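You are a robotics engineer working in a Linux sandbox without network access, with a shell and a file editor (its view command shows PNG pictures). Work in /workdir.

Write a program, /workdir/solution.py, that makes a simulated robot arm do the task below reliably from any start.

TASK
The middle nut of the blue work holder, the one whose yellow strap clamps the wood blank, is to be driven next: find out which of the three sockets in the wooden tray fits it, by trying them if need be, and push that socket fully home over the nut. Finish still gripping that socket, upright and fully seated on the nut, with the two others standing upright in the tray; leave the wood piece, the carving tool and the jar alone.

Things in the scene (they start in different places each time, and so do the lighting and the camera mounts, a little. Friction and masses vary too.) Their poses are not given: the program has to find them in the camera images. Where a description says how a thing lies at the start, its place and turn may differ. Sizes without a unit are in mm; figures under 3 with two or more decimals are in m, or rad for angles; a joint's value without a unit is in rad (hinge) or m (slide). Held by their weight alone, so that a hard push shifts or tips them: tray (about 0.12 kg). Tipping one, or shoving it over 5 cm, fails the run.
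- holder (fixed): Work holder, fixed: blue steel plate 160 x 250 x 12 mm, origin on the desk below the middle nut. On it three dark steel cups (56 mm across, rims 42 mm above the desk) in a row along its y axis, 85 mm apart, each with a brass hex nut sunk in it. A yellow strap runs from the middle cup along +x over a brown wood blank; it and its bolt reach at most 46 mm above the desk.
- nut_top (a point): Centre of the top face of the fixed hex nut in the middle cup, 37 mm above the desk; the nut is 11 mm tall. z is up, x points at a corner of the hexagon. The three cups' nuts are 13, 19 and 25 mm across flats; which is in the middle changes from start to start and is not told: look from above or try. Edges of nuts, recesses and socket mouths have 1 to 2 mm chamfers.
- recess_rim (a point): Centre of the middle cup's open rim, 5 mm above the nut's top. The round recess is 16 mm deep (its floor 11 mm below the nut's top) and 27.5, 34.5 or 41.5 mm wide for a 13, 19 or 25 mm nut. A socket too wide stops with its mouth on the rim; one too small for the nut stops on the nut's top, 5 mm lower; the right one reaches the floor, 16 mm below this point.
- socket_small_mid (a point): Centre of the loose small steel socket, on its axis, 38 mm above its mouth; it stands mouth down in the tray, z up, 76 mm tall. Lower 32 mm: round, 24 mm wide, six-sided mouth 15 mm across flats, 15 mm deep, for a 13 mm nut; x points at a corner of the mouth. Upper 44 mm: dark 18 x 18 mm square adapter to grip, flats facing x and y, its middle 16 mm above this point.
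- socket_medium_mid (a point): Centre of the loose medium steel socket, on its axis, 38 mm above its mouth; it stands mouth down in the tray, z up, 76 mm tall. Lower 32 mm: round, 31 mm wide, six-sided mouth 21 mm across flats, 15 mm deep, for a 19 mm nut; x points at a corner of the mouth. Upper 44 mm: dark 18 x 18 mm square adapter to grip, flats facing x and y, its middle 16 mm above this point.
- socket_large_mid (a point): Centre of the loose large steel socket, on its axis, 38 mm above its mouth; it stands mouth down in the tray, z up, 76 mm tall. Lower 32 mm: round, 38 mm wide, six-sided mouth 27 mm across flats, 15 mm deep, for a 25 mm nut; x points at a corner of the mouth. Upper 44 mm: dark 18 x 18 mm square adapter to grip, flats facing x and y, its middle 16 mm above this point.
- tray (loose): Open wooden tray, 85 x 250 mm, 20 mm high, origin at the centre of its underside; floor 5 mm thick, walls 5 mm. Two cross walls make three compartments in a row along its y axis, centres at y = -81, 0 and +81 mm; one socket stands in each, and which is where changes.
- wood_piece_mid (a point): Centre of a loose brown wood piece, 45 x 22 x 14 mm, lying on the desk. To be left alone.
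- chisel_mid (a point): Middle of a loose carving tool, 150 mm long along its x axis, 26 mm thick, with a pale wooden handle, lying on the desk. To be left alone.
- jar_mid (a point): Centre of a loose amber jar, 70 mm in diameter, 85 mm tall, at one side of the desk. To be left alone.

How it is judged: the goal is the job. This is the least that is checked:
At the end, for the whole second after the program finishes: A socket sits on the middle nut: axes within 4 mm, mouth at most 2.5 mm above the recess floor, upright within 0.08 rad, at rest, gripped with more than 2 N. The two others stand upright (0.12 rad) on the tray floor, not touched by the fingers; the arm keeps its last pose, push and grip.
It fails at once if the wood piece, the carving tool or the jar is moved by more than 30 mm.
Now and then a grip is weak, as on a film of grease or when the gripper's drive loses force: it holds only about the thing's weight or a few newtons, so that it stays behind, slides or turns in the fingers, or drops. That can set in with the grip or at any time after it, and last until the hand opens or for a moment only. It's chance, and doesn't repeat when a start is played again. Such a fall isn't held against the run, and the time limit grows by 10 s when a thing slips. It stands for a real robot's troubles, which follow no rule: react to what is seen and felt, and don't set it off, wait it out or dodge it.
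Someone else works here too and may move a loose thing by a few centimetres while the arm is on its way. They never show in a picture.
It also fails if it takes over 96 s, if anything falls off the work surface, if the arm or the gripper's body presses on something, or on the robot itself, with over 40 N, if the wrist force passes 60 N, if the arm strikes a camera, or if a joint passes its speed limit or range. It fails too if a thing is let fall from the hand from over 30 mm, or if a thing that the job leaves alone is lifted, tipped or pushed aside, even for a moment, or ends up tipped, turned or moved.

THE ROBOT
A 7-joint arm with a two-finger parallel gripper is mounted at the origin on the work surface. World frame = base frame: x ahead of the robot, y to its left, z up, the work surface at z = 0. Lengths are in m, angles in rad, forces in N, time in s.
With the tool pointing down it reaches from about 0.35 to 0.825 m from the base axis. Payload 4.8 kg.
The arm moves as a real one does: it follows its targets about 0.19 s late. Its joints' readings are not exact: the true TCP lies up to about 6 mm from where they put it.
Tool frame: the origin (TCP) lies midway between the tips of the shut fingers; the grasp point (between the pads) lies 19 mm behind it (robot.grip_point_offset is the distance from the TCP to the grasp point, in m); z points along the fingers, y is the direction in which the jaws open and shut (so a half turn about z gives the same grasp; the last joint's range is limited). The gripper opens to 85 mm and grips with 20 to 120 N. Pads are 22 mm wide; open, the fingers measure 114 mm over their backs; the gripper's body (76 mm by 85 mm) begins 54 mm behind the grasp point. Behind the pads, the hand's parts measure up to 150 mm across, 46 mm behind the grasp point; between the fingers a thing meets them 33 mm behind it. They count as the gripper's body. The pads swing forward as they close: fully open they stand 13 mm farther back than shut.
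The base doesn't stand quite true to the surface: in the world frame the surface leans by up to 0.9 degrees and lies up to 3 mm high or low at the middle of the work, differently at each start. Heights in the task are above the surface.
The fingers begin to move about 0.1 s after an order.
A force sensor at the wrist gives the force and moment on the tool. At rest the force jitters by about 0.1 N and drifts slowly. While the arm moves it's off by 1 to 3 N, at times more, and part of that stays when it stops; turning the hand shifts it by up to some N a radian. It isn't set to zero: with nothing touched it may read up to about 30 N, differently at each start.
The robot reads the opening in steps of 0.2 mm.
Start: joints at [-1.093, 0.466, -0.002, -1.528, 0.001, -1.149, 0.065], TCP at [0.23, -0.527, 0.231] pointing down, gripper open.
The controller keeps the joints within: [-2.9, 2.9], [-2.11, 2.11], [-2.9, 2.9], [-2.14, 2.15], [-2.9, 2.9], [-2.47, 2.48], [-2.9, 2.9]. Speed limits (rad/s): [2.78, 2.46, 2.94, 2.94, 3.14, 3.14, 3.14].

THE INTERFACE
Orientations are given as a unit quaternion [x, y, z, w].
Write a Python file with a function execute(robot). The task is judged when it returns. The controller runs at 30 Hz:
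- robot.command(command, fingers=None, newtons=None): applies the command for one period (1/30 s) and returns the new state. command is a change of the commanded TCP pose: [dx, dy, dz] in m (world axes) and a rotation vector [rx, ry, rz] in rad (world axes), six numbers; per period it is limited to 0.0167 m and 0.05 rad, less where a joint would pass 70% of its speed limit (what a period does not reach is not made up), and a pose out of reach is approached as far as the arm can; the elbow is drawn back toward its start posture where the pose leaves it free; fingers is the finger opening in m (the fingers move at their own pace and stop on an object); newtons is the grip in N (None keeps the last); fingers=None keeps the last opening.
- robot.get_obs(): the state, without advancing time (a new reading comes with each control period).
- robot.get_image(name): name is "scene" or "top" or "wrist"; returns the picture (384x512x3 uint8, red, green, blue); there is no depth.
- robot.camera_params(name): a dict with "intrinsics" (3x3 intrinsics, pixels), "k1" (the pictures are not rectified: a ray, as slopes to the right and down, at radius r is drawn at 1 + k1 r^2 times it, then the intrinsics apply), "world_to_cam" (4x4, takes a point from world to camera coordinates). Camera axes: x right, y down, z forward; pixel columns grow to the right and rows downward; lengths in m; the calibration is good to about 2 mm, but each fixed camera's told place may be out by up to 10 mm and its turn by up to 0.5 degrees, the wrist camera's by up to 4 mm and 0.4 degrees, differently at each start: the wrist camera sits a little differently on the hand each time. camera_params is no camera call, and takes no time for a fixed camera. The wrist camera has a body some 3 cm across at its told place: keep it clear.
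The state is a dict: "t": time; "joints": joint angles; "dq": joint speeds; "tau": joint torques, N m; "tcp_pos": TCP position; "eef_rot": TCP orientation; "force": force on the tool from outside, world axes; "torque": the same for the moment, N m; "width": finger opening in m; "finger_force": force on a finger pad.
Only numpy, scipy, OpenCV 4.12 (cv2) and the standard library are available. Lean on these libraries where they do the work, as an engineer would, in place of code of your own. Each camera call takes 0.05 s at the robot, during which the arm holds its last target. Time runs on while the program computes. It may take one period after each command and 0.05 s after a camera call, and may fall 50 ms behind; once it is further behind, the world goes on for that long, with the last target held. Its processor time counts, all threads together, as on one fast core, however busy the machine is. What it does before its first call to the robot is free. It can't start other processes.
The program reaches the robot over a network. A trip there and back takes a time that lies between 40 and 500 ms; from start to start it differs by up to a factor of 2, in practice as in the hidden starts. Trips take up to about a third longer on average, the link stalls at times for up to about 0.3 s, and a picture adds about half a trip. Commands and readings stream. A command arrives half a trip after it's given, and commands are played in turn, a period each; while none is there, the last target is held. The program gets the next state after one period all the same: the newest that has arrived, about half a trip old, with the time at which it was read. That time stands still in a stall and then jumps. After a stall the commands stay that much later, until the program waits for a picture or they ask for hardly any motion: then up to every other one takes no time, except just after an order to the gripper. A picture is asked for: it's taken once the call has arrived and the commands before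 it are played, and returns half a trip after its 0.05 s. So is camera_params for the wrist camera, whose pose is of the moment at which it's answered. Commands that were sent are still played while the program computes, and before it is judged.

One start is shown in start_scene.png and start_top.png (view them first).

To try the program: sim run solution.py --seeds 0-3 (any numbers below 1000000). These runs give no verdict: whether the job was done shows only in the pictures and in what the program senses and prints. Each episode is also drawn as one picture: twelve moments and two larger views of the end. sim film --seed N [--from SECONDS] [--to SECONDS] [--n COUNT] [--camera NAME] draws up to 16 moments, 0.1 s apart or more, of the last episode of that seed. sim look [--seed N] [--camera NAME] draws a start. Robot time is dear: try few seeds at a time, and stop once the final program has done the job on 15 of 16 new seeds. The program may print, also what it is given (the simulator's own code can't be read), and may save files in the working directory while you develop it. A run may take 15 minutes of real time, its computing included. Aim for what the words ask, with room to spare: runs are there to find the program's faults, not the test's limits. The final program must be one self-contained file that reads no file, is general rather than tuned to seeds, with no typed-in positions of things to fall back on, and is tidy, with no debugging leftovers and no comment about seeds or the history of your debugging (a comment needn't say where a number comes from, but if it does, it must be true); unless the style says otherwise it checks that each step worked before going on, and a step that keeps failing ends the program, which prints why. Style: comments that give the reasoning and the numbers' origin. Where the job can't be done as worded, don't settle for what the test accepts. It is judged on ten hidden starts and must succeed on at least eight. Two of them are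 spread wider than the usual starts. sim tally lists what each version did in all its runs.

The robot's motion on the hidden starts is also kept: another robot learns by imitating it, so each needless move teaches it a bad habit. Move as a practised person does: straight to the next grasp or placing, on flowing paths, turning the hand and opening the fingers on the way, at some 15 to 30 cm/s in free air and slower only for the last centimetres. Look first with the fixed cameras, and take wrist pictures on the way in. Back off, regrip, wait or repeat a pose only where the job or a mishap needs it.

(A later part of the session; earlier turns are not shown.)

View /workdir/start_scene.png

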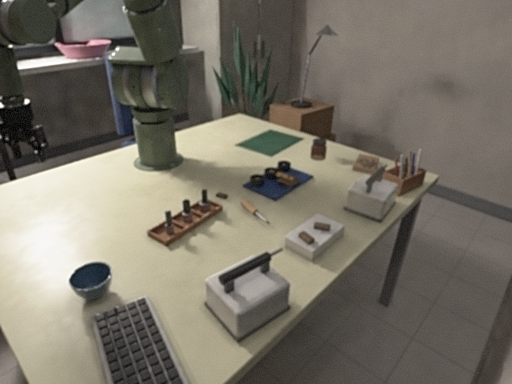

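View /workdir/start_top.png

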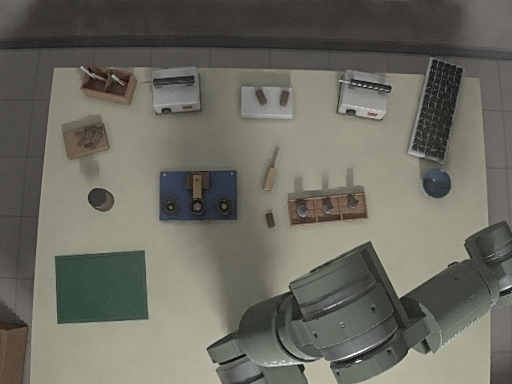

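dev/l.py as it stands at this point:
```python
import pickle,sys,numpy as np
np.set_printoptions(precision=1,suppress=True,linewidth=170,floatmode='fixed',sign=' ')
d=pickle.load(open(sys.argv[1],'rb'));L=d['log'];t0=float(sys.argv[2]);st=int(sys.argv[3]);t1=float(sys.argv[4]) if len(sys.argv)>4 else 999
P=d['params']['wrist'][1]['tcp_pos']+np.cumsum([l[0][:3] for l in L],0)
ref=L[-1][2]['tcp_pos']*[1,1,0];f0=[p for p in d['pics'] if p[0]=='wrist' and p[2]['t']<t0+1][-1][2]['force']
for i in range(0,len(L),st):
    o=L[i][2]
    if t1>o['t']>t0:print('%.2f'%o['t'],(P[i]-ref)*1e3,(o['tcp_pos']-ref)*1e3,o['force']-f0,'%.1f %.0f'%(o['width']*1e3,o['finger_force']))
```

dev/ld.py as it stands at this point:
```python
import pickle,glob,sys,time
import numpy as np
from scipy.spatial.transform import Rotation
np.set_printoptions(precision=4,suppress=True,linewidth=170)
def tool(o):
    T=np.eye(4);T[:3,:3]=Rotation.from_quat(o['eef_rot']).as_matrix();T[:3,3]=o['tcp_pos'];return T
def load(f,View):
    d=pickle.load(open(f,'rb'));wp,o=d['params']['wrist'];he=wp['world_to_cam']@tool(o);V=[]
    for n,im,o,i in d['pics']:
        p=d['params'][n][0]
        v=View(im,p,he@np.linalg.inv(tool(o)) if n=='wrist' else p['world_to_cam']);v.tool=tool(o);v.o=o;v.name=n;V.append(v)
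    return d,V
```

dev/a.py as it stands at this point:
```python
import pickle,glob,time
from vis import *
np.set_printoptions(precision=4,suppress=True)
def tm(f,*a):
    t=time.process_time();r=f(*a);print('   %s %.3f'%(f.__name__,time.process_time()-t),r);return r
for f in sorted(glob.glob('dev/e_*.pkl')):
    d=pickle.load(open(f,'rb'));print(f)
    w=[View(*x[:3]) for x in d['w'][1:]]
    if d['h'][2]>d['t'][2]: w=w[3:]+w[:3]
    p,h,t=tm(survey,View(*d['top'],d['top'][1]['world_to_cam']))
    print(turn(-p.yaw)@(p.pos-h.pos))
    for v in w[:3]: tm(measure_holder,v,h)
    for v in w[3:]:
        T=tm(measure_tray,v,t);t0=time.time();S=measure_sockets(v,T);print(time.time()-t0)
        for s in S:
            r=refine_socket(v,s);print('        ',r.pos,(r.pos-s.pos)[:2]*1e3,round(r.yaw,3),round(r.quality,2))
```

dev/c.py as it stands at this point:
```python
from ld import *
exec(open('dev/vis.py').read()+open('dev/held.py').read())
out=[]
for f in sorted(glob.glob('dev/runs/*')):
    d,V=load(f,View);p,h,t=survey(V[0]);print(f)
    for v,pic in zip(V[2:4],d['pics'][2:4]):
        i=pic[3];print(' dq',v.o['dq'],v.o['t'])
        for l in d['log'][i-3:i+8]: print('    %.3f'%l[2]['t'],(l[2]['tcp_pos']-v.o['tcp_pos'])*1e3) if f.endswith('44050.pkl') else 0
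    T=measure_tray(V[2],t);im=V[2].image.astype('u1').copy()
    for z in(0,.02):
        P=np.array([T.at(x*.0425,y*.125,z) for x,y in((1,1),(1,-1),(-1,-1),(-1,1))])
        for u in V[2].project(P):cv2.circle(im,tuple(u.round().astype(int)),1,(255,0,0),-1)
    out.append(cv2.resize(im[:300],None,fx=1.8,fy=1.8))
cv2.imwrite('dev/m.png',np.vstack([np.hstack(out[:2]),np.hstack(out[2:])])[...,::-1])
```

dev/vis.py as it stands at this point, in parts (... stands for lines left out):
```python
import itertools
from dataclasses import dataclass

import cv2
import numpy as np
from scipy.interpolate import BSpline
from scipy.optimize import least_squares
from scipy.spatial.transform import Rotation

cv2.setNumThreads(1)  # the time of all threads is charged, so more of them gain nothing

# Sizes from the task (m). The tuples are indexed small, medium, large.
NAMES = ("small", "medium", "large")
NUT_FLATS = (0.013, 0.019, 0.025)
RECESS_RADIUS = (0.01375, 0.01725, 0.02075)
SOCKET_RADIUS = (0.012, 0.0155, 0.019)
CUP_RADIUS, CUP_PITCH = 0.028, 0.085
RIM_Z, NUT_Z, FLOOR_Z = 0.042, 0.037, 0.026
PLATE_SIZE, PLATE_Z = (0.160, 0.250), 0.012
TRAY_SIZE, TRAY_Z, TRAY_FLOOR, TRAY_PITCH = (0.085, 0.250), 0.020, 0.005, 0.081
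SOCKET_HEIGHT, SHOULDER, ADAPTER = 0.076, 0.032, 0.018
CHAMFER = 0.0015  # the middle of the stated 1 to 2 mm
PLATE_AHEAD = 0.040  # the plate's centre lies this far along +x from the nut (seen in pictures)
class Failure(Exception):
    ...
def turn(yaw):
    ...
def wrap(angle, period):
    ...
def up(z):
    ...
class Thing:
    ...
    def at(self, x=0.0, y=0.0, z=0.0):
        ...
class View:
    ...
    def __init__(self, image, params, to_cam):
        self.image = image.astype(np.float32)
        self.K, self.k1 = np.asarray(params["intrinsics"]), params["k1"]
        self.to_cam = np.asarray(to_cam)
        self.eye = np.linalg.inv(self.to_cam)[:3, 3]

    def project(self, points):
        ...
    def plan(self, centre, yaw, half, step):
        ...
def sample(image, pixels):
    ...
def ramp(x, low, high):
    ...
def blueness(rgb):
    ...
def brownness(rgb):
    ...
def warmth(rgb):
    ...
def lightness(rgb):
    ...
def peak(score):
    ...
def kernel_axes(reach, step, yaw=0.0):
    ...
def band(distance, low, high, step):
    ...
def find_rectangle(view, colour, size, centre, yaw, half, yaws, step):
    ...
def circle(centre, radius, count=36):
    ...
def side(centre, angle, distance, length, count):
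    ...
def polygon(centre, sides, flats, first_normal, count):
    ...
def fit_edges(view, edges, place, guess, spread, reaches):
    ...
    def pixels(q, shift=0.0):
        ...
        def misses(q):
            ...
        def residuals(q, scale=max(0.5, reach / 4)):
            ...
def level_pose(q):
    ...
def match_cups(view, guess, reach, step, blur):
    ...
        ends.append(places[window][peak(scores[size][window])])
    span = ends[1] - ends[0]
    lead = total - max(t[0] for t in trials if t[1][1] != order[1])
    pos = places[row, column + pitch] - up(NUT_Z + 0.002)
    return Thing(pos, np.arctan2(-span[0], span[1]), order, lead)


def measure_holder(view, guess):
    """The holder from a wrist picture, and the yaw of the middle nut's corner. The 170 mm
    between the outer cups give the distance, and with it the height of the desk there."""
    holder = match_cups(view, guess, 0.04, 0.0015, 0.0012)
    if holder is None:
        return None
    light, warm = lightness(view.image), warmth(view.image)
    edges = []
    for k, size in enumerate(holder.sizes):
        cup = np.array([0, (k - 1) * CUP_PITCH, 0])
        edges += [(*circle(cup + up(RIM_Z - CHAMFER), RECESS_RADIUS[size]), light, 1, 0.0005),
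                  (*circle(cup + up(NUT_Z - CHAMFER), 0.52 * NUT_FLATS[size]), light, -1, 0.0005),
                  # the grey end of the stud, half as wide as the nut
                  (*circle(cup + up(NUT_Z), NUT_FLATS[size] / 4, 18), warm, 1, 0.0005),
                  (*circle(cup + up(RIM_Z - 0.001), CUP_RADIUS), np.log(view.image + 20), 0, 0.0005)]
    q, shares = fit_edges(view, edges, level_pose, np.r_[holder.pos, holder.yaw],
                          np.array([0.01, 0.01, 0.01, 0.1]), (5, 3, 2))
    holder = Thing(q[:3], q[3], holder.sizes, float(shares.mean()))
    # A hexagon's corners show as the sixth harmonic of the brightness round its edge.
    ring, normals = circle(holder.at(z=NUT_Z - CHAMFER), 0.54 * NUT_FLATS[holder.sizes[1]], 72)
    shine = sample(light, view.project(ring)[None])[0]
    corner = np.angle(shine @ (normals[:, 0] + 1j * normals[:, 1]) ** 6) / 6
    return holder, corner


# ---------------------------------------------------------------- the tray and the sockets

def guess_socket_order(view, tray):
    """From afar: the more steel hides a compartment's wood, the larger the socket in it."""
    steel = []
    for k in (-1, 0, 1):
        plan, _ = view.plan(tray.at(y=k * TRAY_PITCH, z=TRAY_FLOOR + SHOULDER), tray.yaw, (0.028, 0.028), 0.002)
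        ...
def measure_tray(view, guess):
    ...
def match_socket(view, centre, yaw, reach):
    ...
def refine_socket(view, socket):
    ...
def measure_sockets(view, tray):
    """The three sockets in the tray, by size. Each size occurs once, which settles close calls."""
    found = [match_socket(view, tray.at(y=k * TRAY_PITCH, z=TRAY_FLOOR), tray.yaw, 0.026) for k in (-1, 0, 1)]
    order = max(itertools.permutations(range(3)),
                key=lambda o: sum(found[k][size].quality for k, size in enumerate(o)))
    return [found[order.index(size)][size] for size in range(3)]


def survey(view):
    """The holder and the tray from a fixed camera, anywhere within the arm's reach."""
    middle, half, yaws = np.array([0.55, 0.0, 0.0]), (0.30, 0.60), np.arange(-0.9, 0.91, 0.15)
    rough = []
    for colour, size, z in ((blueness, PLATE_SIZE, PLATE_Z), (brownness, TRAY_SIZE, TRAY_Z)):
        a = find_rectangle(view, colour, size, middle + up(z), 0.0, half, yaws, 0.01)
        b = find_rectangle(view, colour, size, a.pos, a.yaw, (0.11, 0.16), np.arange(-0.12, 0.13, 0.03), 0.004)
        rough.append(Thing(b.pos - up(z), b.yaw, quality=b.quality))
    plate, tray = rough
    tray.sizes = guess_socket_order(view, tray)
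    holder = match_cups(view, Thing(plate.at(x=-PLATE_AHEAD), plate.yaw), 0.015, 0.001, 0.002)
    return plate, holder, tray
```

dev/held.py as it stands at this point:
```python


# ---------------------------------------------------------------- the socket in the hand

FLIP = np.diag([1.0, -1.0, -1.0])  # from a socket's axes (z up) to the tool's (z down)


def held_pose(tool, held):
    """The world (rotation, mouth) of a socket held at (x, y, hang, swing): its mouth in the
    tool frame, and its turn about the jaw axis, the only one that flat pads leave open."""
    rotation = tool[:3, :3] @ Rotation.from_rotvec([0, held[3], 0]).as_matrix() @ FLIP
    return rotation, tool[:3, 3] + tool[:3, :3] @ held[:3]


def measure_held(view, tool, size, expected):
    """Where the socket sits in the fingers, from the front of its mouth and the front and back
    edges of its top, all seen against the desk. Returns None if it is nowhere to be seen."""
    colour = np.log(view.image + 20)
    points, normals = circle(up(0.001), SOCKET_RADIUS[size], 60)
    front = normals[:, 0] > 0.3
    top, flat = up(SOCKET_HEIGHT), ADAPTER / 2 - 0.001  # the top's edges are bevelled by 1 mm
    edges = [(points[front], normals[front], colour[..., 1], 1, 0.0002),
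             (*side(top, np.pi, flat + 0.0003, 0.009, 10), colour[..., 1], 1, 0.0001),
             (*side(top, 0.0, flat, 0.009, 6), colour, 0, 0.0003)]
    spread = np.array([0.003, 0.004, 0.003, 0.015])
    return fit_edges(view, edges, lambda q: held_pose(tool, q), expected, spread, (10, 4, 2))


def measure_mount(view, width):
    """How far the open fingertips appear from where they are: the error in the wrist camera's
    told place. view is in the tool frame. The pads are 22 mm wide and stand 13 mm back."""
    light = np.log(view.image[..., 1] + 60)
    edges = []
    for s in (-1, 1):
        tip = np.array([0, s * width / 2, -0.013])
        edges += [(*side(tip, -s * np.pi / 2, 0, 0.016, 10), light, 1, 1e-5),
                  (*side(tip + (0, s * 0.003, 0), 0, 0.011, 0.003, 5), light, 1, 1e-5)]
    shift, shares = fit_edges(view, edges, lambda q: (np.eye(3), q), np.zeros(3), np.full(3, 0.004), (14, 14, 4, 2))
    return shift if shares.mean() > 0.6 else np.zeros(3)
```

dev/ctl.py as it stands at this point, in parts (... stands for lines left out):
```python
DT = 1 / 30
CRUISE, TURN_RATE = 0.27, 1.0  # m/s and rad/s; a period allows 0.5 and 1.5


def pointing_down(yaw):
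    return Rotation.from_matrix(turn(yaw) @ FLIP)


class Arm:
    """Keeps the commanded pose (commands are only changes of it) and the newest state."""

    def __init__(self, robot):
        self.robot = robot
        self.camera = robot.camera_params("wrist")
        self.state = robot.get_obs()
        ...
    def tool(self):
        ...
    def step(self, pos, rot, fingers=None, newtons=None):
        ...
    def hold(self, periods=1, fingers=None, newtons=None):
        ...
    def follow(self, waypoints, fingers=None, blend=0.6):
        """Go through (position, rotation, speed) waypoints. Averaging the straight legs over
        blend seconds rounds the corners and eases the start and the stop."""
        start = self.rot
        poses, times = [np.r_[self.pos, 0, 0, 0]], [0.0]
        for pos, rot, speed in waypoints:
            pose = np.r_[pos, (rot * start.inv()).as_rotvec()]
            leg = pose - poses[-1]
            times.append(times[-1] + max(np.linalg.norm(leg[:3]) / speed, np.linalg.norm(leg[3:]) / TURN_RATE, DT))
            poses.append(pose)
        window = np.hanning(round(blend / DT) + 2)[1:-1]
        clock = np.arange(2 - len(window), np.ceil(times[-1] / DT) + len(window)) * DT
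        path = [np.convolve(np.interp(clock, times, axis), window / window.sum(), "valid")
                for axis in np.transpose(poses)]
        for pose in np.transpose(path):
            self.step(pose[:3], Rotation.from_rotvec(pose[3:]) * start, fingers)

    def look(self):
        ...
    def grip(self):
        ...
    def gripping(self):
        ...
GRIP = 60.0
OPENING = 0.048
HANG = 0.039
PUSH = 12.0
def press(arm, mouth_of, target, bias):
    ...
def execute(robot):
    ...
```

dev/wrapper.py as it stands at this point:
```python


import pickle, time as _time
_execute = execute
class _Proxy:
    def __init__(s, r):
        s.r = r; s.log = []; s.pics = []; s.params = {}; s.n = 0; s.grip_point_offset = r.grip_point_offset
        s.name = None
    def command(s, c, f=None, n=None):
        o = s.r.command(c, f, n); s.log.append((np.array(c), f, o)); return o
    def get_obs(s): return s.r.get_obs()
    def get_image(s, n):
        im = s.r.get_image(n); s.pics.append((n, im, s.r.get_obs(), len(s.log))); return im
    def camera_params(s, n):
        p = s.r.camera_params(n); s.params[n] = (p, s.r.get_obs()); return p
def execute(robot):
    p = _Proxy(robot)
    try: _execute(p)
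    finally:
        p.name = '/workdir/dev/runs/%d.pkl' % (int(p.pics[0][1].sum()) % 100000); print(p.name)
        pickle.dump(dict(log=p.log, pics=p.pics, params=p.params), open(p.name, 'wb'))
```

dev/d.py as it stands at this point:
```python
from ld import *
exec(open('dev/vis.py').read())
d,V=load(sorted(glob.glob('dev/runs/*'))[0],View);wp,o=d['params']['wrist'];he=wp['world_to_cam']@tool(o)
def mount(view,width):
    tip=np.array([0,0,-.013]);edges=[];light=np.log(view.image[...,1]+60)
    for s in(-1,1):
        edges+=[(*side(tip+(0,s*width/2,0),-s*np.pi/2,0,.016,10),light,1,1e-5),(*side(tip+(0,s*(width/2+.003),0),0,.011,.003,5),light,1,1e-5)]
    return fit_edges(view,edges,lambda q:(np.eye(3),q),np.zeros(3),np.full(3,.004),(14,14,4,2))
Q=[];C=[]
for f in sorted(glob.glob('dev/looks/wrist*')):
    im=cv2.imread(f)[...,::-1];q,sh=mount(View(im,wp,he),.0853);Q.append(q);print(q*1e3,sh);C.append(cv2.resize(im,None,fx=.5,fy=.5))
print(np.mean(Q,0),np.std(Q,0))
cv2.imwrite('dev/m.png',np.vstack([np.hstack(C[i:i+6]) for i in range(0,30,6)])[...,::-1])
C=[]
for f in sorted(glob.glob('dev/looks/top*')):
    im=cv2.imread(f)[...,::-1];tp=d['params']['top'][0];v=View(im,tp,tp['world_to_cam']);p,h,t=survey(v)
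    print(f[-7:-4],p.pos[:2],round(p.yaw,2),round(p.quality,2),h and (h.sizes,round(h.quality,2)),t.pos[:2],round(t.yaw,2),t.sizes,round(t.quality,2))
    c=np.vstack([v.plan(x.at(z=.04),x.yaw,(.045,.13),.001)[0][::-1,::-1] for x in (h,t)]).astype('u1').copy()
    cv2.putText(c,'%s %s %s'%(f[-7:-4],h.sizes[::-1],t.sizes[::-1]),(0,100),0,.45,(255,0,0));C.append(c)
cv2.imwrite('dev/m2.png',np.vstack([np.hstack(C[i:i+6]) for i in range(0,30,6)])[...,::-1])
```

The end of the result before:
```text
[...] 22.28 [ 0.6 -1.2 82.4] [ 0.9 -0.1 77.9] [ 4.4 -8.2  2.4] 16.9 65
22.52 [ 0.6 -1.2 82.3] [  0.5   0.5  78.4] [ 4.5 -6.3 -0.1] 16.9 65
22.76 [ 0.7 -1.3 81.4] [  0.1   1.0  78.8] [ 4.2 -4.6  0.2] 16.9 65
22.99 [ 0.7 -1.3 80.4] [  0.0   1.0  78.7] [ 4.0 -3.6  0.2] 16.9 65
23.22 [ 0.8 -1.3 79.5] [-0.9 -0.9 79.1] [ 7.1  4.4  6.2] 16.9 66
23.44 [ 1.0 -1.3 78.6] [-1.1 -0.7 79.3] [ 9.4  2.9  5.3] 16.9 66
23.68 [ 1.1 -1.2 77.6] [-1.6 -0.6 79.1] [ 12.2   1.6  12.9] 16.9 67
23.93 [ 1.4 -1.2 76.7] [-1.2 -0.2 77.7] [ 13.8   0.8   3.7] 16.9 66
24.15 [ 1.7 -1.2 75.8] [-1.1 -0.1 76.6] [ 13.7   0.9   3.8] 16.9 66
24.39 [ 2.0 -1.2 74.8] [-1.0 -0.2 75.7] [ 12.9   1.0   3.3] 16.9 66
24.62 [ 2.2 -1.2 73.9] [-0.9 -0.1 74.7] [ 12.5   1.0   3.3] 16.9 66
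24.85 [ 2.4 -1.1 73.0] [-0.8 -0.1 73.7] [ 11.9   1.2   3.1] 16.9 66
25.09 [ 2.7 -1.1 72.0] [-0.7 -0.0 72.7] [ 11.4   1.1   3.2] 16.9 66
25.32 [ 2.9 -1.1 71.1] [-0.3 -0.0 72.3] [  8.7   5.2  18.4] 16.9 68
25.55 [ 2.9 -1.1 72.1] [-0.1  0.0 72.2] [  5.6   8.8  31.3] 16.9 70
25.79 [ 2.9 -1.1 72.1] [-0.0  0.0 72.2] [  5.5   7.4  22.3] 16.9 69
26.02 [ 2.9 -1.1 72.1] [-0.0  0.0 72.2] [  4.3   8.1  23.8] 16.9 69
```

```bash
cd /workdir; python3 dev/l.py dev/runs/84965.pkl 6.8 3 11.5; cat > dev/c.py <<'E'
from ld import *
exec(open('dev/vis.py').read()+open('dev/held.py').read())
d,V=load('dev/runs/84965.pkl',View)
cv2.imwrite('dev/m.png',np.vstack([np.hstack([v.image for v in V[1:4]]),np.hstack([v.image for v in V[4:7]])])[...,::-1].astype('u1'))
E
python3 dev/c.py
```

View /workdir/dev/m.png

```text
6.87 [-96.3 713.9  94.7] [-103.0  692.0  120.2] [-0.6  0.0  0.8] 48.1 0
6.97 [-96.0 714.9  83.6] [-100.5  700.0  113.7] [ 0.5  0.1 -0.0] 48.1 0
7.07 [-96.0 714.9  71.7] [-99.2 705.4 107.7] [ 0.7  0.1  0.4] 48.1 0
7.17 [-96.0 714.9  60.3] [-99.1 709.1  98.9] [-0.5  0.1  0.9] 48.1 0
7.27 [-96.0 714.9  50.9] [-98.0 711.8  89.8] [-0.3  0.1  0.5] 48.1 0
7.37 [-96.0 714.9  44.0] [-95.6 714.7  79.9] [-0.9  0.1  0.1] 48.1 0
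7.47 [-96.0 714.9  39.8] [-92.6 717.2  69.8] [ 0.2  0.5 -0.2] 48.1 0
7.58 [-96.0 714.9  37.7] [-93.1 716.4  59.5] [-0.2  0.4  0.8] 48.1 0
7.67 [-96.0 714.9  37.1] [-95.8 715.3  49.9] [-0.0  0.3  0.1] 48.1 0
7.77 [-96.0 714.9  37.1] [-97.5 715.7  43.8] [-0.3  0.3  0.1] 48.1 0
7.87 [-96.0 714.9  37.1] [-97.5 715.9  40.2] [ 0.2  0.1 -0.1] 48.1 0
7.97 [-96.0 714.9  37.1] [-97.0 715.8  39.0] [-0.3  0.4 -0.1] 48.1 0
8.07 [-96.0 714.9  37.1] [-96.2 715.3  38.7] [ 0.1  0.2  0.2] 48.1 0
8.18 [-96.0 714.9  37.1] [-95.9 715.0  38.4] [ 0.0 -0.0  0.2] 34.7 0
8.27 [-96.0 714.9  37.1] [-95.9 714.9  38.2] [ 0.0  0.2  0.0] 21.0 0
8.37 [-96.0 714.9  37.2] [-95.7 714.8  38.2] [-5.1 -1.0 22.7] 17.3 61
8.47 [-96.0 714.9  38.7] [-95.7 714.9  38.2] [-7.9 -3.0 29.8] 17.3 62
8.57 [-96.0 714.9  44.1] [-95.5 715.0  38.2] [-9.0 -3.8 35.6] 17.3 62
8.67 [-96.0 714.9  54.9] [-95.4 715.0  38.1] [-10.3  -4.7  41.3] 17.3 63
8.77 [-96.0 714.9  70.4] [-95.3 715.0  38.1] [-10.8  -5.0  41.6] 17.3 63
8.88 [-96.0 714.9  88.0] [-95.3 715.2  39.3] [ 0.5  0.8 -3.0] 17.3 58
8.97 [-95.9 714.2 105.5] [-98.1 712.6  44.1] [ 0.2 -0.2 -3.5] 17.3 58
9.07 [-95.7 709.8 120.4] [-100.4  710.1   56.0] [ 0.5  0.1 -2.7] 17.3 58
9.17 [-95.0 698.2 130.3] [-100.3  710.0   74.4] [ 0.3 -0.6 -3.4] 17.3 58
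9.28 [-93.9 678.5 134.6] [-97.3 712.4  97.3] [-0.1  0.3 -2.2] 17.3 58
9.37 [-92.4 653.5 135.0] [-95.7 711.0 113.4] [-0.0  1.0 -2.6] 17.3 58
9.47 [-90.9 626.6 134.2] [-92.0 705.5 127.8] [-0.2  0.7 -1.1] 17.3 58
9.57 [-89.3 599.7 133.4] [-89.4 692.7 135.1] [ 0.7  1.3 -1.3] 17.3 58
9.67 [-87.7 572.7 132.5] [-90.6 671.3 137.1] [-1.1  0.5 -2.1] 17.3 58
9.77 [-86.2 545.8 131.7] [-88.7 645.0 137.9] [ 0.7 -0.3 -1.6] 17.3 58
9.87 [-84.6 518.9 130.8] [-86.2 617.9 138.1] [-0.2  0.0 -1.2] 17.3 58
9.97 [-83.1 491.9 130.0] [-84.5 589.1 137.6] [ 0.2  1.0 -2.6] 17.3 58
10.07 [-81.5 465.0 129.1] [-82.9 564.3 136.9] [-0.2  0.5 -2.7] 17.3 58
10.17 [-79.9 438.0 128.3] [-81.3 537.2 136.0] [-0.2 -1.0 -2.6] 17.3 58
10.28 [-78.4 411.1 127.4] [-79.6 507.8 135.0] [ 0.4  0.3 -3.0] 17.3 58
10.37 [-76.8 384.2 126.5] [-78.2 483.0 134.1] [ 0.2 -0.2 -2.2] 17.3 58
10.47 [-75.3 357.2 125.7] [-76.6 455.9 133.2] [-0.6 -0.3 -2.2] 17.3 58
10.57 [-73.7 330.3 124.8] [-75.0 428.8 132.3] [ 0.3 -0.3 -2.9] 17.3 59
10.67 [-72.1 303.3 124.0] [-73.5 401.7 131.4] [ 0.4 -0.1 -2.2] 17.8 18
10.78 [-70.6 276.4 123.1] [-71.9 372.4 130.4] [ 0.2 -0.5 -3.2] 16.9 65
10.87 [-69.0 249.4 122.3] [-70.4 347.5 129.7] [ 0.2 -0.8 -2.6] 16.9 65
10.97 [-67.4 222.5 121.4] [-68.8 320.4 129.6] [ 0.2  0.2 -2.6] 16.9 65
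11.07 [-65.9 195.6 120.6] [-69.3 290.6 129.3] [-0.3 -0.7 -2.6] 16.9 65
11.18 [-64.3 168.6 119.7] [-71.0 262.7 128.0] [-0.9 -0.2 -1.9] 16.9 65
11.28 [-62.8 141.7 118.8] [-69.4 234.7 127.1] [-1.5 -1.6 -2.3] 16.9 65
11.37 [-61.2 114.7 118.0] [-66.7 210.1 126.3] [-0.5  0.2 -1.4] 16.9 65
11.47 [-59.6  87.8 117.1] [-65.3 184.3 125.1] [-0.3  0.3 -1.2] 16.9 65
```

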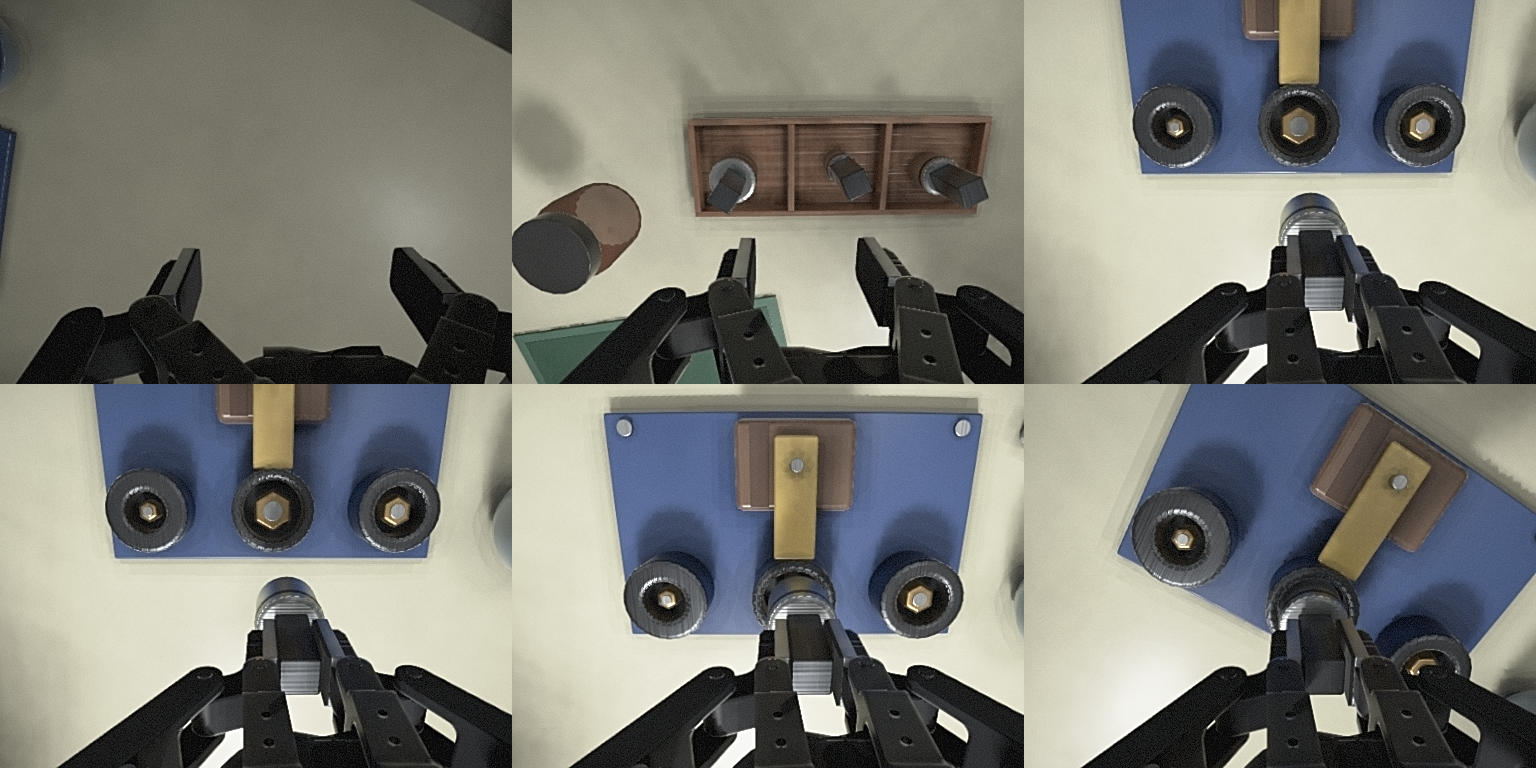

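```bash
cd /workdir; mv dev/runs/* dev/old/; python3 - <<'E'
s=open('dev/vis.py').read()
s='''"""Find the socket that fits the holder's middle nut and push it home.

The top camera finds the holder and the tray and tells the nut's size. A wrist picture on the way
in gives the socket's place and turn. Two more, at the holder, show the socket in the fingers and
the nut together, so that errors of the camera and the arm cancel. The last centimetres go by feel.
"""
'''+s
s=s.replace("from scipy.interpolate import BSpline\n","")
s=s.replace("        self.image = image.astype(np.float32)\n","""        # Every picture has something black in it (the hand, the recesses), so its darkest level is haze.
        self.image = (image.astype(np.float32) - float(np.percentile(image[::3, ::3], 0.3))).clip(0)
""")
a=s.index("def measure_holder");b=s.index("# ---------------------------------------------------------------- the tray")
s=s[:a]+'''def fit_holder(view, guess, covered=False):
    """Refine the holder's pose on the cups' rings. The 170 mm between the outer cups give the
    distance, and with it the height of the desk there. covered: the held socket hides all but
    the front of the middle cup."""
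    light, warm, colour = lightness(view.image), warmth(view.image), np.log(view.image + 20)
    edges = []
    for k, size in enumerate(guess.sizes):
        rings = [(RIM_Z - CHAMFER, RECESS_RADIUS[size], light, 1),
                 (RIM_Z - 0.001, CUP_RADIUS, colour, 0),
                 (NUT_Z - CHAMFER, 0.52 * NUT_FLATS[size], light, -1),  # the hexagon's mean radius
                 (NUT_Z, NUT_FLATS[size] / 4, warm, 1)]  # the stud's grey end, half as wide as the nut
        hidden = covered and k == 1
        for z, radius, image, sign in rings[:2] if hidden else rings:
            points, normals = circle(np.array([0, (k - 1) * CUP_PITCH, z]), radius)
            seen = normals[:, 0] > (0.1 if hidden else -2)
            edges.append((points[seen], normals[seen], image, sign, 0.0005))
    q, shares = fit_edges(view, edges, level_pose, np.r_[guess.pos, guess.yaw],
                          np.array([0.01, 0.01, 0.01, 0.1]), (7, 3, 2))
    return Thing(q[:3], q[3], guess.sizes, float(shares.mean()))


def measure_holder(view, guess):
    """The holder from a wrist picture with all three nuts in sight, or None."""
    rough = match_cups(view, guess, 0.04, 0.0015, 0.0012)
    holder = rough and fit_holder(view, rough)
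    return holder if holder and holder.quality > 0.55 else None


def nut_yaw(view, holder):
    """The direction of a corner of the middle nut: the phase of the sixth harmonic of the
    brightness round its edge. Highlights put that out by up to 0.1 rad, so within that of the
    holder's own axis, which is known far better, the axis is taken."""
    ring, normals = circle(holder.at(z=NUT_Z - CHAMFER), 0.54 * NUT_FLATS[holder.sizes[1]], 72)
    shine = sample(lightness(view.image), view.project(ring)[None])[0]
    offset = wrap(np.angle(shine @ (normals[:, 0] + 1j * normals[:, 1]) ** 6) / 6 - holder.yaw, np.pi / 3)
    return holder.yaw + (offset if abs(offset) > 0.12 else 0.0)


'''+s[b:]
a=s.index("def survey")
s=s[:a]+'''def survey(view):
    """The holder and the tray from the top camera, anywhere within the arm's reach ahead.
    The holder's sizes stay empty if the picture leaves them in doubt."""
    middle, half, yaws = np.array([0.55, 0.0, 0.0]), (0.30, 0.60), np.arange(-0.9, 0.91, 0.15)
    found = []
    for name, colour, size, z in (("holder", blueness, PLATE_SIZE, PLATE_Z), ("tray", brownness, TRAY_SIZE, TRAY_Z)):
        rough = find_rectangle(view, colour, size, middle + up(z), 0.0, half, yaws, 0.01)
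        fine = find_rectangle(view, colour, size, rough.pos, rough.yaw, (0.11, 0.16),
                              np.arange(-0.12, 0.13, 0.03), 0.004)
        if fine.quality < 0.25:
            raise Failure(f"the top camera doesn't show the {name}")
        found.append(Thing(fine.pos - up(z), fine.yaw, quality=fine.quality))
    plate, tray = found
    tray.sizes = guess_socket_order(view, tray)
    holder = Thing(plate.at(x=-PLATE_AHEAD), plate.yaw)
    cups = match_cups(view, holder, 0.015, 0.001, 0.002)
    return cups if cups and cups.quality > 0.3 else holder, tray
'''
open('dev/vis.py','w').write(s)
s=open('dev/held.py').read()
a=s.index("def measure_held");b=s.index("def measure_mount")
s=s[:a]+'''def top_edges(view):
    """The back and the front edge of the adapter's top, which has a 1 mm bevel all round."""
    colour, top = np.log(view.image + 20), up(SOCKET_HEIGHT)
    return [(*side(top, np.pi, 0.0081, 0.009, 10), colour, 0, 0.0001),
            (*side(top, 0.0, 0.0078, 0.009, 6), colour, 0, 0.0003)]


def measure_held(view, tool, size, expected):
    """How the socket is held, from the front of its mouth, seen against the desk, and the edges
    of its top; None if no pose fits. If it isn't where it was gripped, slid and swung poses
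    are tried."""
    points, normals = circle(up(0.001), SOCKET_RADIUS[size] - 0.0001, 60)
    front = normals[:, 0] > 0.3
    edges = [(points[front], normals[front], np.log(view.image[..., 1] + 20), 1, 0.0002), *top_edges(view)]
    best, best_share = None, 0.7
    for swing, slide in itertools.product((0, 0.1, -0.1, 0.2, -0.2), (0, 0.008, 0.016, 0.024, 0.032)):
        guess = expected + (swing * (expected[2] + slide + 0.015), 0, slide, swing)  # it swings about the pads
        spread = np.array([0.003, 0.002, 0.004, 0.04 if swing or slide else 0.015])
        held, shares = fit_edges(view, edges, lambda q: held_pose(tool, q), guess, spread, (10, 4, 2))
        share = shares @ (0.45, 0.4, 0.15)  # the top's front edge is dark on dark and often faint
        if share > best_share:
            best, best_share = held, share
        if share > 0.82:
            break
    return best


def measure_slide(view, tool, held):
    """How far the socket has slid out of the fingers since held was measured (negative: in),
    from the back edge of its top, which stays in sight over the cup; None if that isn't found."""
    def place(q):
        return held_pose(tool, held + (0, 0, q[0], 0))

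    for guess in (0.0, -0.008, 0.010, -0.016, 0.020, -0.024):
        if held[2] + guess > SHOULDER - 0.005:
            slide, shares = fit_edges(view, top_edges(view)[:1], place, np.array([guess]), np.array([0.01]), (8, 2))
            if shares[0] > 0.85:
                return slide[0]
    return None


'''+s[b:]
open('dev/held.py','w').write(s)
E
cat > dev/ctl.py <<'E'


# ---------------------------------------------------------------- the arm

DT = 1 / 30
CRUISE, TURN_RATE = 0.27, 1.0  # m/s and rad/s; the controller allows 0.5 and 1.5
GRIP = 60.0  # N
OPENING = 0.042  # clears the widest shoulder, and the adapter by 12 mm a side
HANG = 0.039  # mouth below the TCP: pads on most of the adapter, tips 7 mm clear of the shoulder


class Dropped(Exception):
    """The socket has left the fingers, with the TCP at pos."""

    def __init__(self, pos):
        super().__init__()
        self.pos = np.array(pos)


def pointing_down(yaw):
    return Rotation.from_matrix(turn(yaw) @ FLIP)


class Arm:
    """Keeps the commanded pose (commands are only changes of it) and the newest state."""

    def __init__(self, robot):
        self.robot = robot
        self.camera = robot.camera_params("wrist")
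        self.state = robot.get_obs()
        self.pos, self.rot = np.array(self.state["tcp_pos"]), Rotation.from_quat(self.state["eef_rot"])
        self.carrying = False
        # With the mount known, later pictures need no second trip to ask for the camera's pose.
        self.tool_to_cam = self.camera["world_to_cam"] @ self.tool
        view = View(robot.get_image("wrist"), self.camera, self.tool_to_cam)
        self.tool_to_cam[:3, 3] += self.tool_to_cam[:3, :3] @ measure_mount(view, self.state["width"])

    @property
    def tool(self):
        pose = np.eye(4)
        pose[:3, :3] = Rotation.from_quat(self.state["eef_rot"]).as_matrix()
        pose[:3, 3] = self.state["tcp_pos"]
        return pose

    def step(self, pos, rot, fingers=None, newtons=None):
        change = np.r_[pos - self.pos, (rot * self.rot.inv()).as_rotvec()]
        self.state = self.robot.command(change, fingers, newtons)
        self.pos, self.rot = np.array(pos), rot
        if self.carrying and self.state["width"] < 0.7 * ADAPTER:
            self.carrying = False
            dropped = Dropped(self.state["tcp_pos"])
            for share in np.linspace(1, 0, 10)[1:]:  # brake smoothly
                self.step(self.pos + share * change[:3], Rotation.from_rotvec(share * change[3:]) * self.rot)
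            raise dropped

    def follow(self, waypoints, fingers=None, blend=0.6):
        """Go through (position, rotation, speed) waypoints. Averaging the straight legs over
        blend seconds rounds the corners and eases the start and the stop."""
        start = self.rot
        poses, times = [np.r_[self.pos, 0, 0, 0]], [0.0]
        for pos, rot, speed in waypoints:
            pose = np.r_[pos, (rot * start.inv()).as_rotvec()]
            leg = pose - poses[-1]
            times.append(times[-1] + max(np.linalg.norm(leg[:3]) / speed, np.linalg.norm(leg[3:]) / TURN_RATE, DT))
            poses.append(pose)
        window = np.hanning(round(blend / DT) + 2)[1:-1]
        clock = np.arange(2 - len(window), np.ceil(times[-1] / DT) + len(window)) * DT
        path = [np.convolve(np.interp(clock, times, axis), window / window.sum(), "valid")
                for axis in np.transpose(poses)]
        for pose in np.transpose(path):
            self.step(pose[:3], Rotation.from_rotvec(pose[3:]) * start, fingers)

    def settle(self, speed):
        """Wait until the TCP is slower than speed: it follows late and then sways a little."""
        trail = [self.state]
        for _ in range(30):
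            self.step(self.pos, self.rot)
            trail.append(self.state)
            old, new = trail[-4:][0], trail[-1]
            elapsed = new["t"] - old["t"]  # zero while the link stalls
            if elapsed > 2.5 * DT and np.linalg.norm(new["tcp_pos"] - old["tcp_pos"]) < speed * elapsed:
                break

    def look(self, speed=0.012):
        """A wrist picture. One taken while the arm still moves can be 4 mm out."""
        self.settle(speed)
        image = self.robot.get_image("wrist")
        self.state = self.robot.get_obs()
        return View(image, self.camera, self.tool_to_cam @ np.linalg.inv(self.tool))

    def grip(self):
        """Close the fingers and tell whether they bear firmly on an adapter's flats. The pads
        swing forward as they close; the hand rises 3 mm to keep them from ramming the socket down."""
        for period in range(45):
            self.step(self.pos + up(0.0003 if period < 10 else 0), self.rot, 0.0, GRIP)
            if period >= 10 and self.gripping():
                break
        self.carrying = self.gripping()
        return self.carrying

    def gripping(self):
        return abs(self.state["width"] - ADAPTER) < 0.0025 and self.state["finger_force"] > GRIP / 2

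    def release(self, opening=OPENING):
        self.carrying = False
        for _ in range(45):
            self.step(self.pos, self.rot, opening)
            if self.state["width"] > opening - 0.004:
                break

    def press(self, hang, clear_z, home_z, bias):
        """Lower the socket until it is stopped, giving way sideways to the chamfers. Nothing is in
        the way of its mouth above clear_z; a stop below home_z is final. bias is the idle force.

        The arm gives only about 1 mm in 20 N and is felt some 0.5 s late, so the command may run
        at most 3 mm ahead of where the arm is known to be (2 mm at a steady 4 mm/s)."""
        origin, stops, stop_z = self.pos[:2], 0, np.inf
        for _ in range(round(15 / DT)):
            force, z = self.state["force"] - bias, self.state["tcp_pos"][2]
            sideways, home = np.linalg.norm(force[:2]), z - hang < home_z
            pos = self.pos.copy()
            # 2 N is sensor error; the joints' friction takes 2 to 3 mm of command to overcome.
            give = 0.0002 * force[:2] * max(0.0, 1 - 2 / max(sideways, 1e-6))
            pos[:2] = origin + np.clip(pos[:2] + DT * give.clip(-0.004, 0.004) - origin, -0.005, 0.005)
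            # Sliding down a chamfer takes about as much push as the force it gives sideways.
            if force[2] > (15 if home else min(15 + sideways, 28)):
                stops, stop_z = (stops + 1, stop_z) if z > stop_z - 0.001 else (1, z)
                pos[2] = max(pos[2], z - 0.0002)
                self.step(pos, self.rot)
                if home or stops > 10:
                    return
            else:
                lead = min(z, clear_z + hang) - pos[2]
                pos[2] -= DT * np.clip((0.003 - lead) / 0.3, 0.0006, 0.02 if lead < 0 else 0.005)
                self.step(pos, self.rot)
                if z < home_z + SHOULDER - 0.014:  # by now even the fingertips would be on its shoulder
                    break
        raise Failure("the socket met no stop where one should be")


# ---------------------------------------------------------------- the job

# Measured depths are good to about 3 mm, and a socket caught on the nut stands 8 to 11 mm high.
HOME_GAP = 0.005


class Job:
    def __init__(self, robot):
        params = robot.camera_params("top")
        top = View(robot.get_image("top"), params, params["world_to_cam"])
        self.arm = Arm(robot)
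        self.holder, self.tray = survey(top)
        self.others = []  # the sockets that stay in the tray
        self.size = None  # of the socket in the hand
        self.held = None  # how it is held, see held_pose
        self.bias = None  # the force reading with nothing touched

    def run(self):
        if not self.holder.sizes:
            self.arm.follow([self.holder_view(0.08 + HANG)], OPENING, 0.9)
            self.look_at_holder()
        dropped_at = None
        for _ in range(4):
            self.size = self.holder.sizes[1]
            socket = self.find_in_tray() if dropped_at is None else self.find_dropped(dropped_at)
            try:
                if self.pick(socket) and self.deliver(socket):
                    print(f"The {NAMES[self.size]} socket is seated on the middle nut.")
                    return
            except Dropped as drop:
                print("The socket slipped out of the fingers; fetching it again.")
                dropped_at = drop.pos
        raise Failure("no lasting grip on the socket in four tries")

    def find_in_tray(self):
        """Fly to just above the tray, toward the likely compartment but with all three in view."""
        for attempt in range(3):
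            slot = (self.tray.sizes.index(self.size) - 1) * TRAY_PITCH
            spot = self.tray.at(x=-0.02, y=0.55 * slot, z=0.125 + 0.04 * attempt)
            self.arm.follow([(spot, pointing_down(self.tray.yaw), CRUISE)], OPENING, 0.9)
            view = self.arm.look()
            tray = measure_tray(view, self.tray)
            if tray is None:
                continue
            sockets = measure_sockets(view, tray)
            tray.sizes = tuple(sorted(range(3), key=lambda s: (turn(-tray.yaw) @ sockets[s].pos)[1]))
            self.tray = tray
            if tray.quality > 0.65 and sockets[self.size].quality > 1.1:
                self.others = sockets[:self.size] + sockets[self.size + 1:]
                return refine_socket(view, sockets[self.size])
        raise Failure(f"the {NAMES[self.size]} socket isn't to be seen upright in the tray")

    def find_dropped(self, where):
        return self.find_in_tray()

    def pick(self, socket):
        """Grip the adapter on the pair of flats that needs the least turn of the hand."""
        arm = self.arm
        rot = pointing_down(self.tray.yaw + wrap(socket.yaw - self.tray.yaw, np.pi / 2))
        arm.follow([(socket.at(z=SOCKET_HEIGHT + 0.028), rot, 0.15),
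                    (socket.at(z=HANG + 0.012), rot, 0.13),
                    (socket.at(z=HANG - 0.001), rot, 0.05)], OPENING, 0.5)
        arm.settle(0.06)
        for _ in range(2):
            if arm.grip():
                # The pads centre the socket between them; along them it stays where it was seen.
                mouth = np.linalg.inv(arm.tool) @ np.r_[socket.pos, 1]
                self.held = np.array([mouth[0], 0.0, mouth[2], 0.0])
                return True
            missed = abs(arm.state["width"] - ADAPTER) > 0.0025
            print("The fingers missed the adapter's flats." if missed else "The grip is weak.")
            arm.release()
            if missed:
                break
        arm.follow([(socket.at(z=SOCKET_HEIGHT + 0.03), rot, 0.15)])
        return False

    def holder_view(self, z):
        """A waypoint 55 mm short of the nut: from there the held socket hides none of the cups,
        and its own outline shows against the desk."""
        return self.holder.at(x=-0.055, z=z), pointing_down(self.holder.yaw), CRUISE

    def look_at_holder(self):
        for attempt in range(3):
            if attempt:
                self.arm.follow([(self.arm.pos + up(0.025), self.arm.rot, 0.15)])
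            view = self.arm.look(0.03)
            holder = measure_holder(view, self.holder)
            if holder:
                self.holder = holder
                return view
        raise Failure("the wrist camera doesn't show the holder's three nuts")

    def deliver(self, socket):
        """Carry the socket to the nut and seat it. False if it was the wrong one and is put back."""
        arm = self.arm
        goal, rot, _ = self.holder_view(0.078 + HANG)
        way = goal[:2] - socket.pos[:2]
        length = np.linalg.norm(way)
        # Stay 30 mm above any socket that stands within 60 mm of the way, until it is behind.
        offsets = [complex(*(other.pos - socket.pos)[:2]) / complex(*way / length) for other in self.others]
        beyond = [offset.real + 0.05 for offset in offsets if offset.real > 0 and abs(offset.imag) < 0.06]
        lifted = socket.at(z=HANG + (SOCKET_HEIGHT + 0.03 if beyond else 0.075))
        route = [(lifted, arm.rot, 0.18)]
        if beyond:
            share = min(max(beyond) / length, 0.9)
            partly = Rotation.from_rotvec(share * (rot * arm.rot.inv()).as_rotvec()) * arm.rot
            route.append((lifted + np.r_[share * way, 0], partly, CRUISE))
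        arm.follow(route + [(goal, rot, CRUISE)], blend=0.7)
        for attempt in range(4):
            if attempt:
                hang = self.held[2]
                arm.follow([(np.r_[arm.pos[:2], self.holder.pos[2] + 0.072 + hang], arm.rot, 0.08),
                            self.holder_view(0.078 + hang)])
            view = self.look_at_holder()
            self.bias = arm.state["force"]
            if self.holder.sizes[1] != self.size:
                print("Seen close up, the nut needs another socket; putting this one back.")
                self.put_back(socket)
                return False
            if self.aim(view) and self.seat():
                return True
        raise Failure("the socket wouldn't go home on the nut in four tries")

    def put_back(self, socket):
        arm, hang = self.arm, self.held[2]
        rot = pointing_down(self.tray.yaw + wrap(socket.yaw - self.tray.yaw, np.pi / 2))
        above = socket.at(z=SOCKET_HEIGHT + 0.03 + hang)
        arm.follow([(np.r_[arm.pos[:2], above[2]], arm.rot, 0.15), (above, rot, CRUISE),
                    (socket.at(z=hang + 0.015), rot, 0.1)])
        arm.press(hang, socket.pos[2] + 0.005, socket.pos[2] + HOME_GAP, self.bias)
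        arm.release()
        arm.follow([(socket.at(z=SOCKET_HEIGHT + 0.03), rot, 0.15)])

    def over_nut(self, z, rot, speed):
        """The waypoint that puts the socket's mouth on the nut's axis, z above the desk."""
        return self.holder.at(z=z) - rot.apply(self.held[:3]), rot, speed

    def aim(self, view):
        """Bring the mouth to just above the recess. False if the socket slid on the way."""
        arm = self.arm
        held = measure_held(view, arm.tool, self.size, self.held)
        if held is not None:
            self.held = held
        # The hand leans to stand a swung socket upright; less than 0.035 rad is measuring error.
        swing = self.held[3] if abs(self.held[3]) > 0.035 else 0.0
        rot = pointing_down(nut_yaw(view, self.holder)) * Rotation.from_rotvec([0, -swing, 0])
        # The joints' readings err differently with the direction of travel, by up to 2 mm at the
        # TCP. So the nut is measured once more, when the arm is already coming straight down.
        arm.follow([self.over_nut(0.070, rot, 0.15), self.over_nut(0.052, rot, 0.05)], blend=0.5)
        view = arm.look(0.008)
        self.bias = arm.state["force"]
        holder = fit_holder(view, self.holder, covered=True)
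        slide = measure_slide(view, arm.tool, self.held) or 0.0
        if abs(slide) > 0.003:
            print(f"The socket slid {1000 * slide:.0f} mm in the fingers; measuring it again.")
            self.held[2] += slide
            return False
        if holder.quality > 0.5:
            self.holder = holder
        arm.follow([self.over_nut(0.047, rot, 0.025)], blend=0.25)
        return True

    def seat(self):
        """Push the socket home. False if it has to be lifted and aimed again."""
        arm, desk = self.arm, self.holder.pos[2]
        turns = 0
        for _ in range(6):
            arm.press(self.held[2], desk + NUT_Z + 0.003, desk + FLOOR_Z + HOME_GAP, self.bias)
            # A socket that slides up between weak fingers feels like one going home: look.
            slide = measure_slide(arm.look(), arm.tool, self.held) or 0.0
            if abs(slide) > 0.0025:
                self.held[2] += slide
            gap = held_pose(arm.tool, self.held)[1][2] - desk - FLOOR_Z
            if gap > RIM_Z - FLOOR_Z - 0.003:
                print("The socket stopped on the cup's rim; aiming again.")
                return False
            if abs(slide) > 0.0025 or not arm.gripping():
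                print("The grip gave way; gripping afresh.")
                self.regrip(gap)
            elif gap < HOME_GAP:
                self.ease_off()
                if arm.gripping():
                    return True
            elif turns < 2:
                # The adapter looks the same after a quarter turn, which turns the hidden hexagon
                # by 30 degrees; so that is the turn to try, and then half way back.
                angle = -np.sign(self.holder.yaw or 1) * (np.pi / 6, -np.pi / 12)[turns]
                print(f"The socket stands on the nut; turning it by {np.degrees(angle):.0f} degrees.")
                rot = Rotation.from_rotvec(up(angle)) * arm.rot
                arm.follow([self.over_nut(FLOOR_Z + gap + 0.001, rot, 0.02)], blend=0.4)
                turns += 1
            else:
                break
        return False

    def regrip(self, gap):
        """Let go of the socket, which the cup keeps upright, and grip it at the usual height."""
        arm = self.arm
        arm.release(ADAPTER + 0.012)
        self.held[2] = HANG
        arm.follow([(np.r_[arm.pos[:2], self.holder.pos[2] + FLOOR_Z + gap + HANG - 0.001], arm.rot, 0.05)], blend=0.3)
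        arm.settle(0.02)
        if not arm.grip() and abs(arm.state["width"] - ADAPTER) > 0.0025:
            raise Dropped(arm.state["tcp_pos"])
        self.held[2] += measure_slide(arm.look(), arm.tool, self.held) or 0.0

    def ease_off(self):
        """Leave a push of at most half the wrist's 60 N limit."""
        arm = self.arm
        for _ in range(30):
            if arm.state["force"][2] - self.bias[2] < 30:
                break
            arm.step(arm.pos + up(0.0015 * DT), arm.rot)


def execute(robot):
    try:
        Job(robot).run()
    except Failure as why:
        print(f"Stopped: {why}.")
E
cat > dev/wrapper.py <<'E'


import pickle
np.set_printoptions(precision=4, suppress=True, legacy='1.25')
_execute = execute
_now = [0]
def _spy(name):
    f = globals()[name]
    def g(*a, **k):
        r = f(*a, **k); print('  [%.1f] %s' % (_now[0], name), r); return r
    globals()[name] = g
for _n in 'survey measure_tray refine_socket fit_holder measure_held measure_slide'.split(): _spy(_n)
_press = Arm.press
def _p(self, hang, clear, home, bias):
    _press(self, hang, clear, home, bias); print('  [%.1f] press gap %.1f' % (_now[0], 1e3 * (self.state['tcp_pos'][2] - hang - home + HOME_GAP)), (self.state['force'] - bias).round(1))
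Arm.press = _p
_pick = Job.pick
def _k(self, s):
    r = _pick(self, s); print('  [%.1f] pick' % _now[0], self.held, 'rel yaw %.2f' % wrap(s.yaw - self.tray.yaw, np.pi / 2)); return r
Job.pick = _k
class _Proxy:
    def __init__(s, r):
        s.r = r; s.log = []; s.pics = []; s.params = {}
    def command(s, c, f=None, n=None):
        o = s.r.command(c, f, n); s.log.append((np.array(c), f, o)); _now[0] = o['t']; return o
    def get_obs(s): return s.r.get_obs()
    def get_image(s, n):
        im = s.r.get_image(n); s.pics.append((n, im, s.r.get_obs(), len(s.log))); return im
    def camera_params(s, n):
        p = s.r.camera_params(n); s.params[n] = (p, s.r.get_obs()); return p
def execute(robot):
    p = _Proxy(robot)
    try: _execute(p)
    finally:
        name = '/workdir/dev/runs/%d.pkl' % (int(p.pics[0][1].sum()) % 100000); print(name)
        pickle.dump(dict(log=p.log, pics=p.pics, params=p.params), open(name, 'wb'))
E
cat > dev/mk.sh <<'E'
cd /workdir; cat dev/vis.py dev/held.py dev/ctl.py > solution.py; cat solution.py dev/wrapper.py > dev/t.py
E
cat > dev/r.sh <<'E'
cd /workdir; sim run ${2:-dev/t.py} --seeds $1 | grep -v "drawn\|printed" | sed -E 's/Thing\(pos=array//g; s/([0-9]\.[0-9]{3})[0-9]{3,}/\1/g; s/\(forces smo.*limit\)//; s/^ +//'
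E
sh dev/mk.sh
cat > dev/d.py <<'E'
from ld import *
exec(open('solution.py').read())
d,V=load(sorted(glob.glob('dev/old/*'))[0],View)
q=[]
for f in sorted(glob.glob('dev/looks/top*')):
    im=cv2.imread(f)[...,::-1];tp=d['params']['top'][0];v=View(im,tp,tp['world_to_cam']);h,t=survey(v);q.append((h.quality,t.quality))
print(np.min(q,0))
for f in sorted(glob.glob('dev/old/*')):
    d,V=load(f,View)
    if len(V)<7:continue
    h,t=survey(V[0]);H=measure_holder(V[4],h);t0=time.time();q=measure_held(V[4],V[4].tool,h.sizes[1],np.array([0,0,.039,0]));print(q,time.time()-t0,H,fit_holder(V[5],H,True),[measure_slide(v,v.tool,q) for v in V[5:]])
E
python3 dev/d.py
```

```text
[0.6186 0.7065]
[-0.0032  0.0001  0.0372 -0.0187] 0.011073589324951172 Thing(pos=array([0.4706, 0.2073, 0.0055]), yaw=np.float64(-0.07073710349527834), sizes=(2, 1, 0), quality=0.8055555555555555) Thing(pos=array([0.4701, 0.2074, 0.0051]), yaw=np.float64(-0.06737209131390832), sizes=(2, 1, 0), quality=0.878921568627451) [np.float64(-1.2366750191641907e-05), np.float64(-1.235744046228991e-05)]
[-0.0031 -0.0022  0.038  -0.0075] 0.018025636672973633 Thing(pos=array([0.4187, 0.1955, 0.0016]), yaw=np.float64(0.1735067542423378), sizes=(2, 1, 0), quality=0.8449074074074074) Thing(pos=array([0.4169, 0.1948, 0.0005]), yaw=np.float64(0.1726605562308892), sizes=(2, 1, 0), quality=0.8539215686274509) [np.float64(-9.73312229261021e-06), np.float64(1.561142549661656e-05)]
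[-0.0003 -0.0003  0.0407  0.0014] 0.018933534622192383 Thing(pos=array([ 0.5262,  0.212 , -0.0048]), yaw=np.float64(-0.1755555330322528), sizes=(2, 0, 1), quality=0.9097222222222222) Thing(pos=array([ 0.5269,  0.2124, -0.004 ]), yaw=np.float64(-0.17608204991074877), sizes=(2, 0, 1), quality=0.8776143790849673) [np.float64(0.0), np.float64(0.0)]
[-0.0032 -0.0011  0.0436  0.0046] 0.011869430541992188 Thing(pos=array([ 0.5481, -0.3123,  0.001 ]), yaw=np.float64(0.06140172168092388), sizes=(1, 2, 0), quality=0.8634259259259259) Thing(pos=array([ 0.5477, -0.3112,  0.0003]), yaw=np.float64(0.062394530528752525), sizes=(1, 2, 0), quality=0.8588235294117649) [np.float64(0.0), np.float64(0.0)]
```

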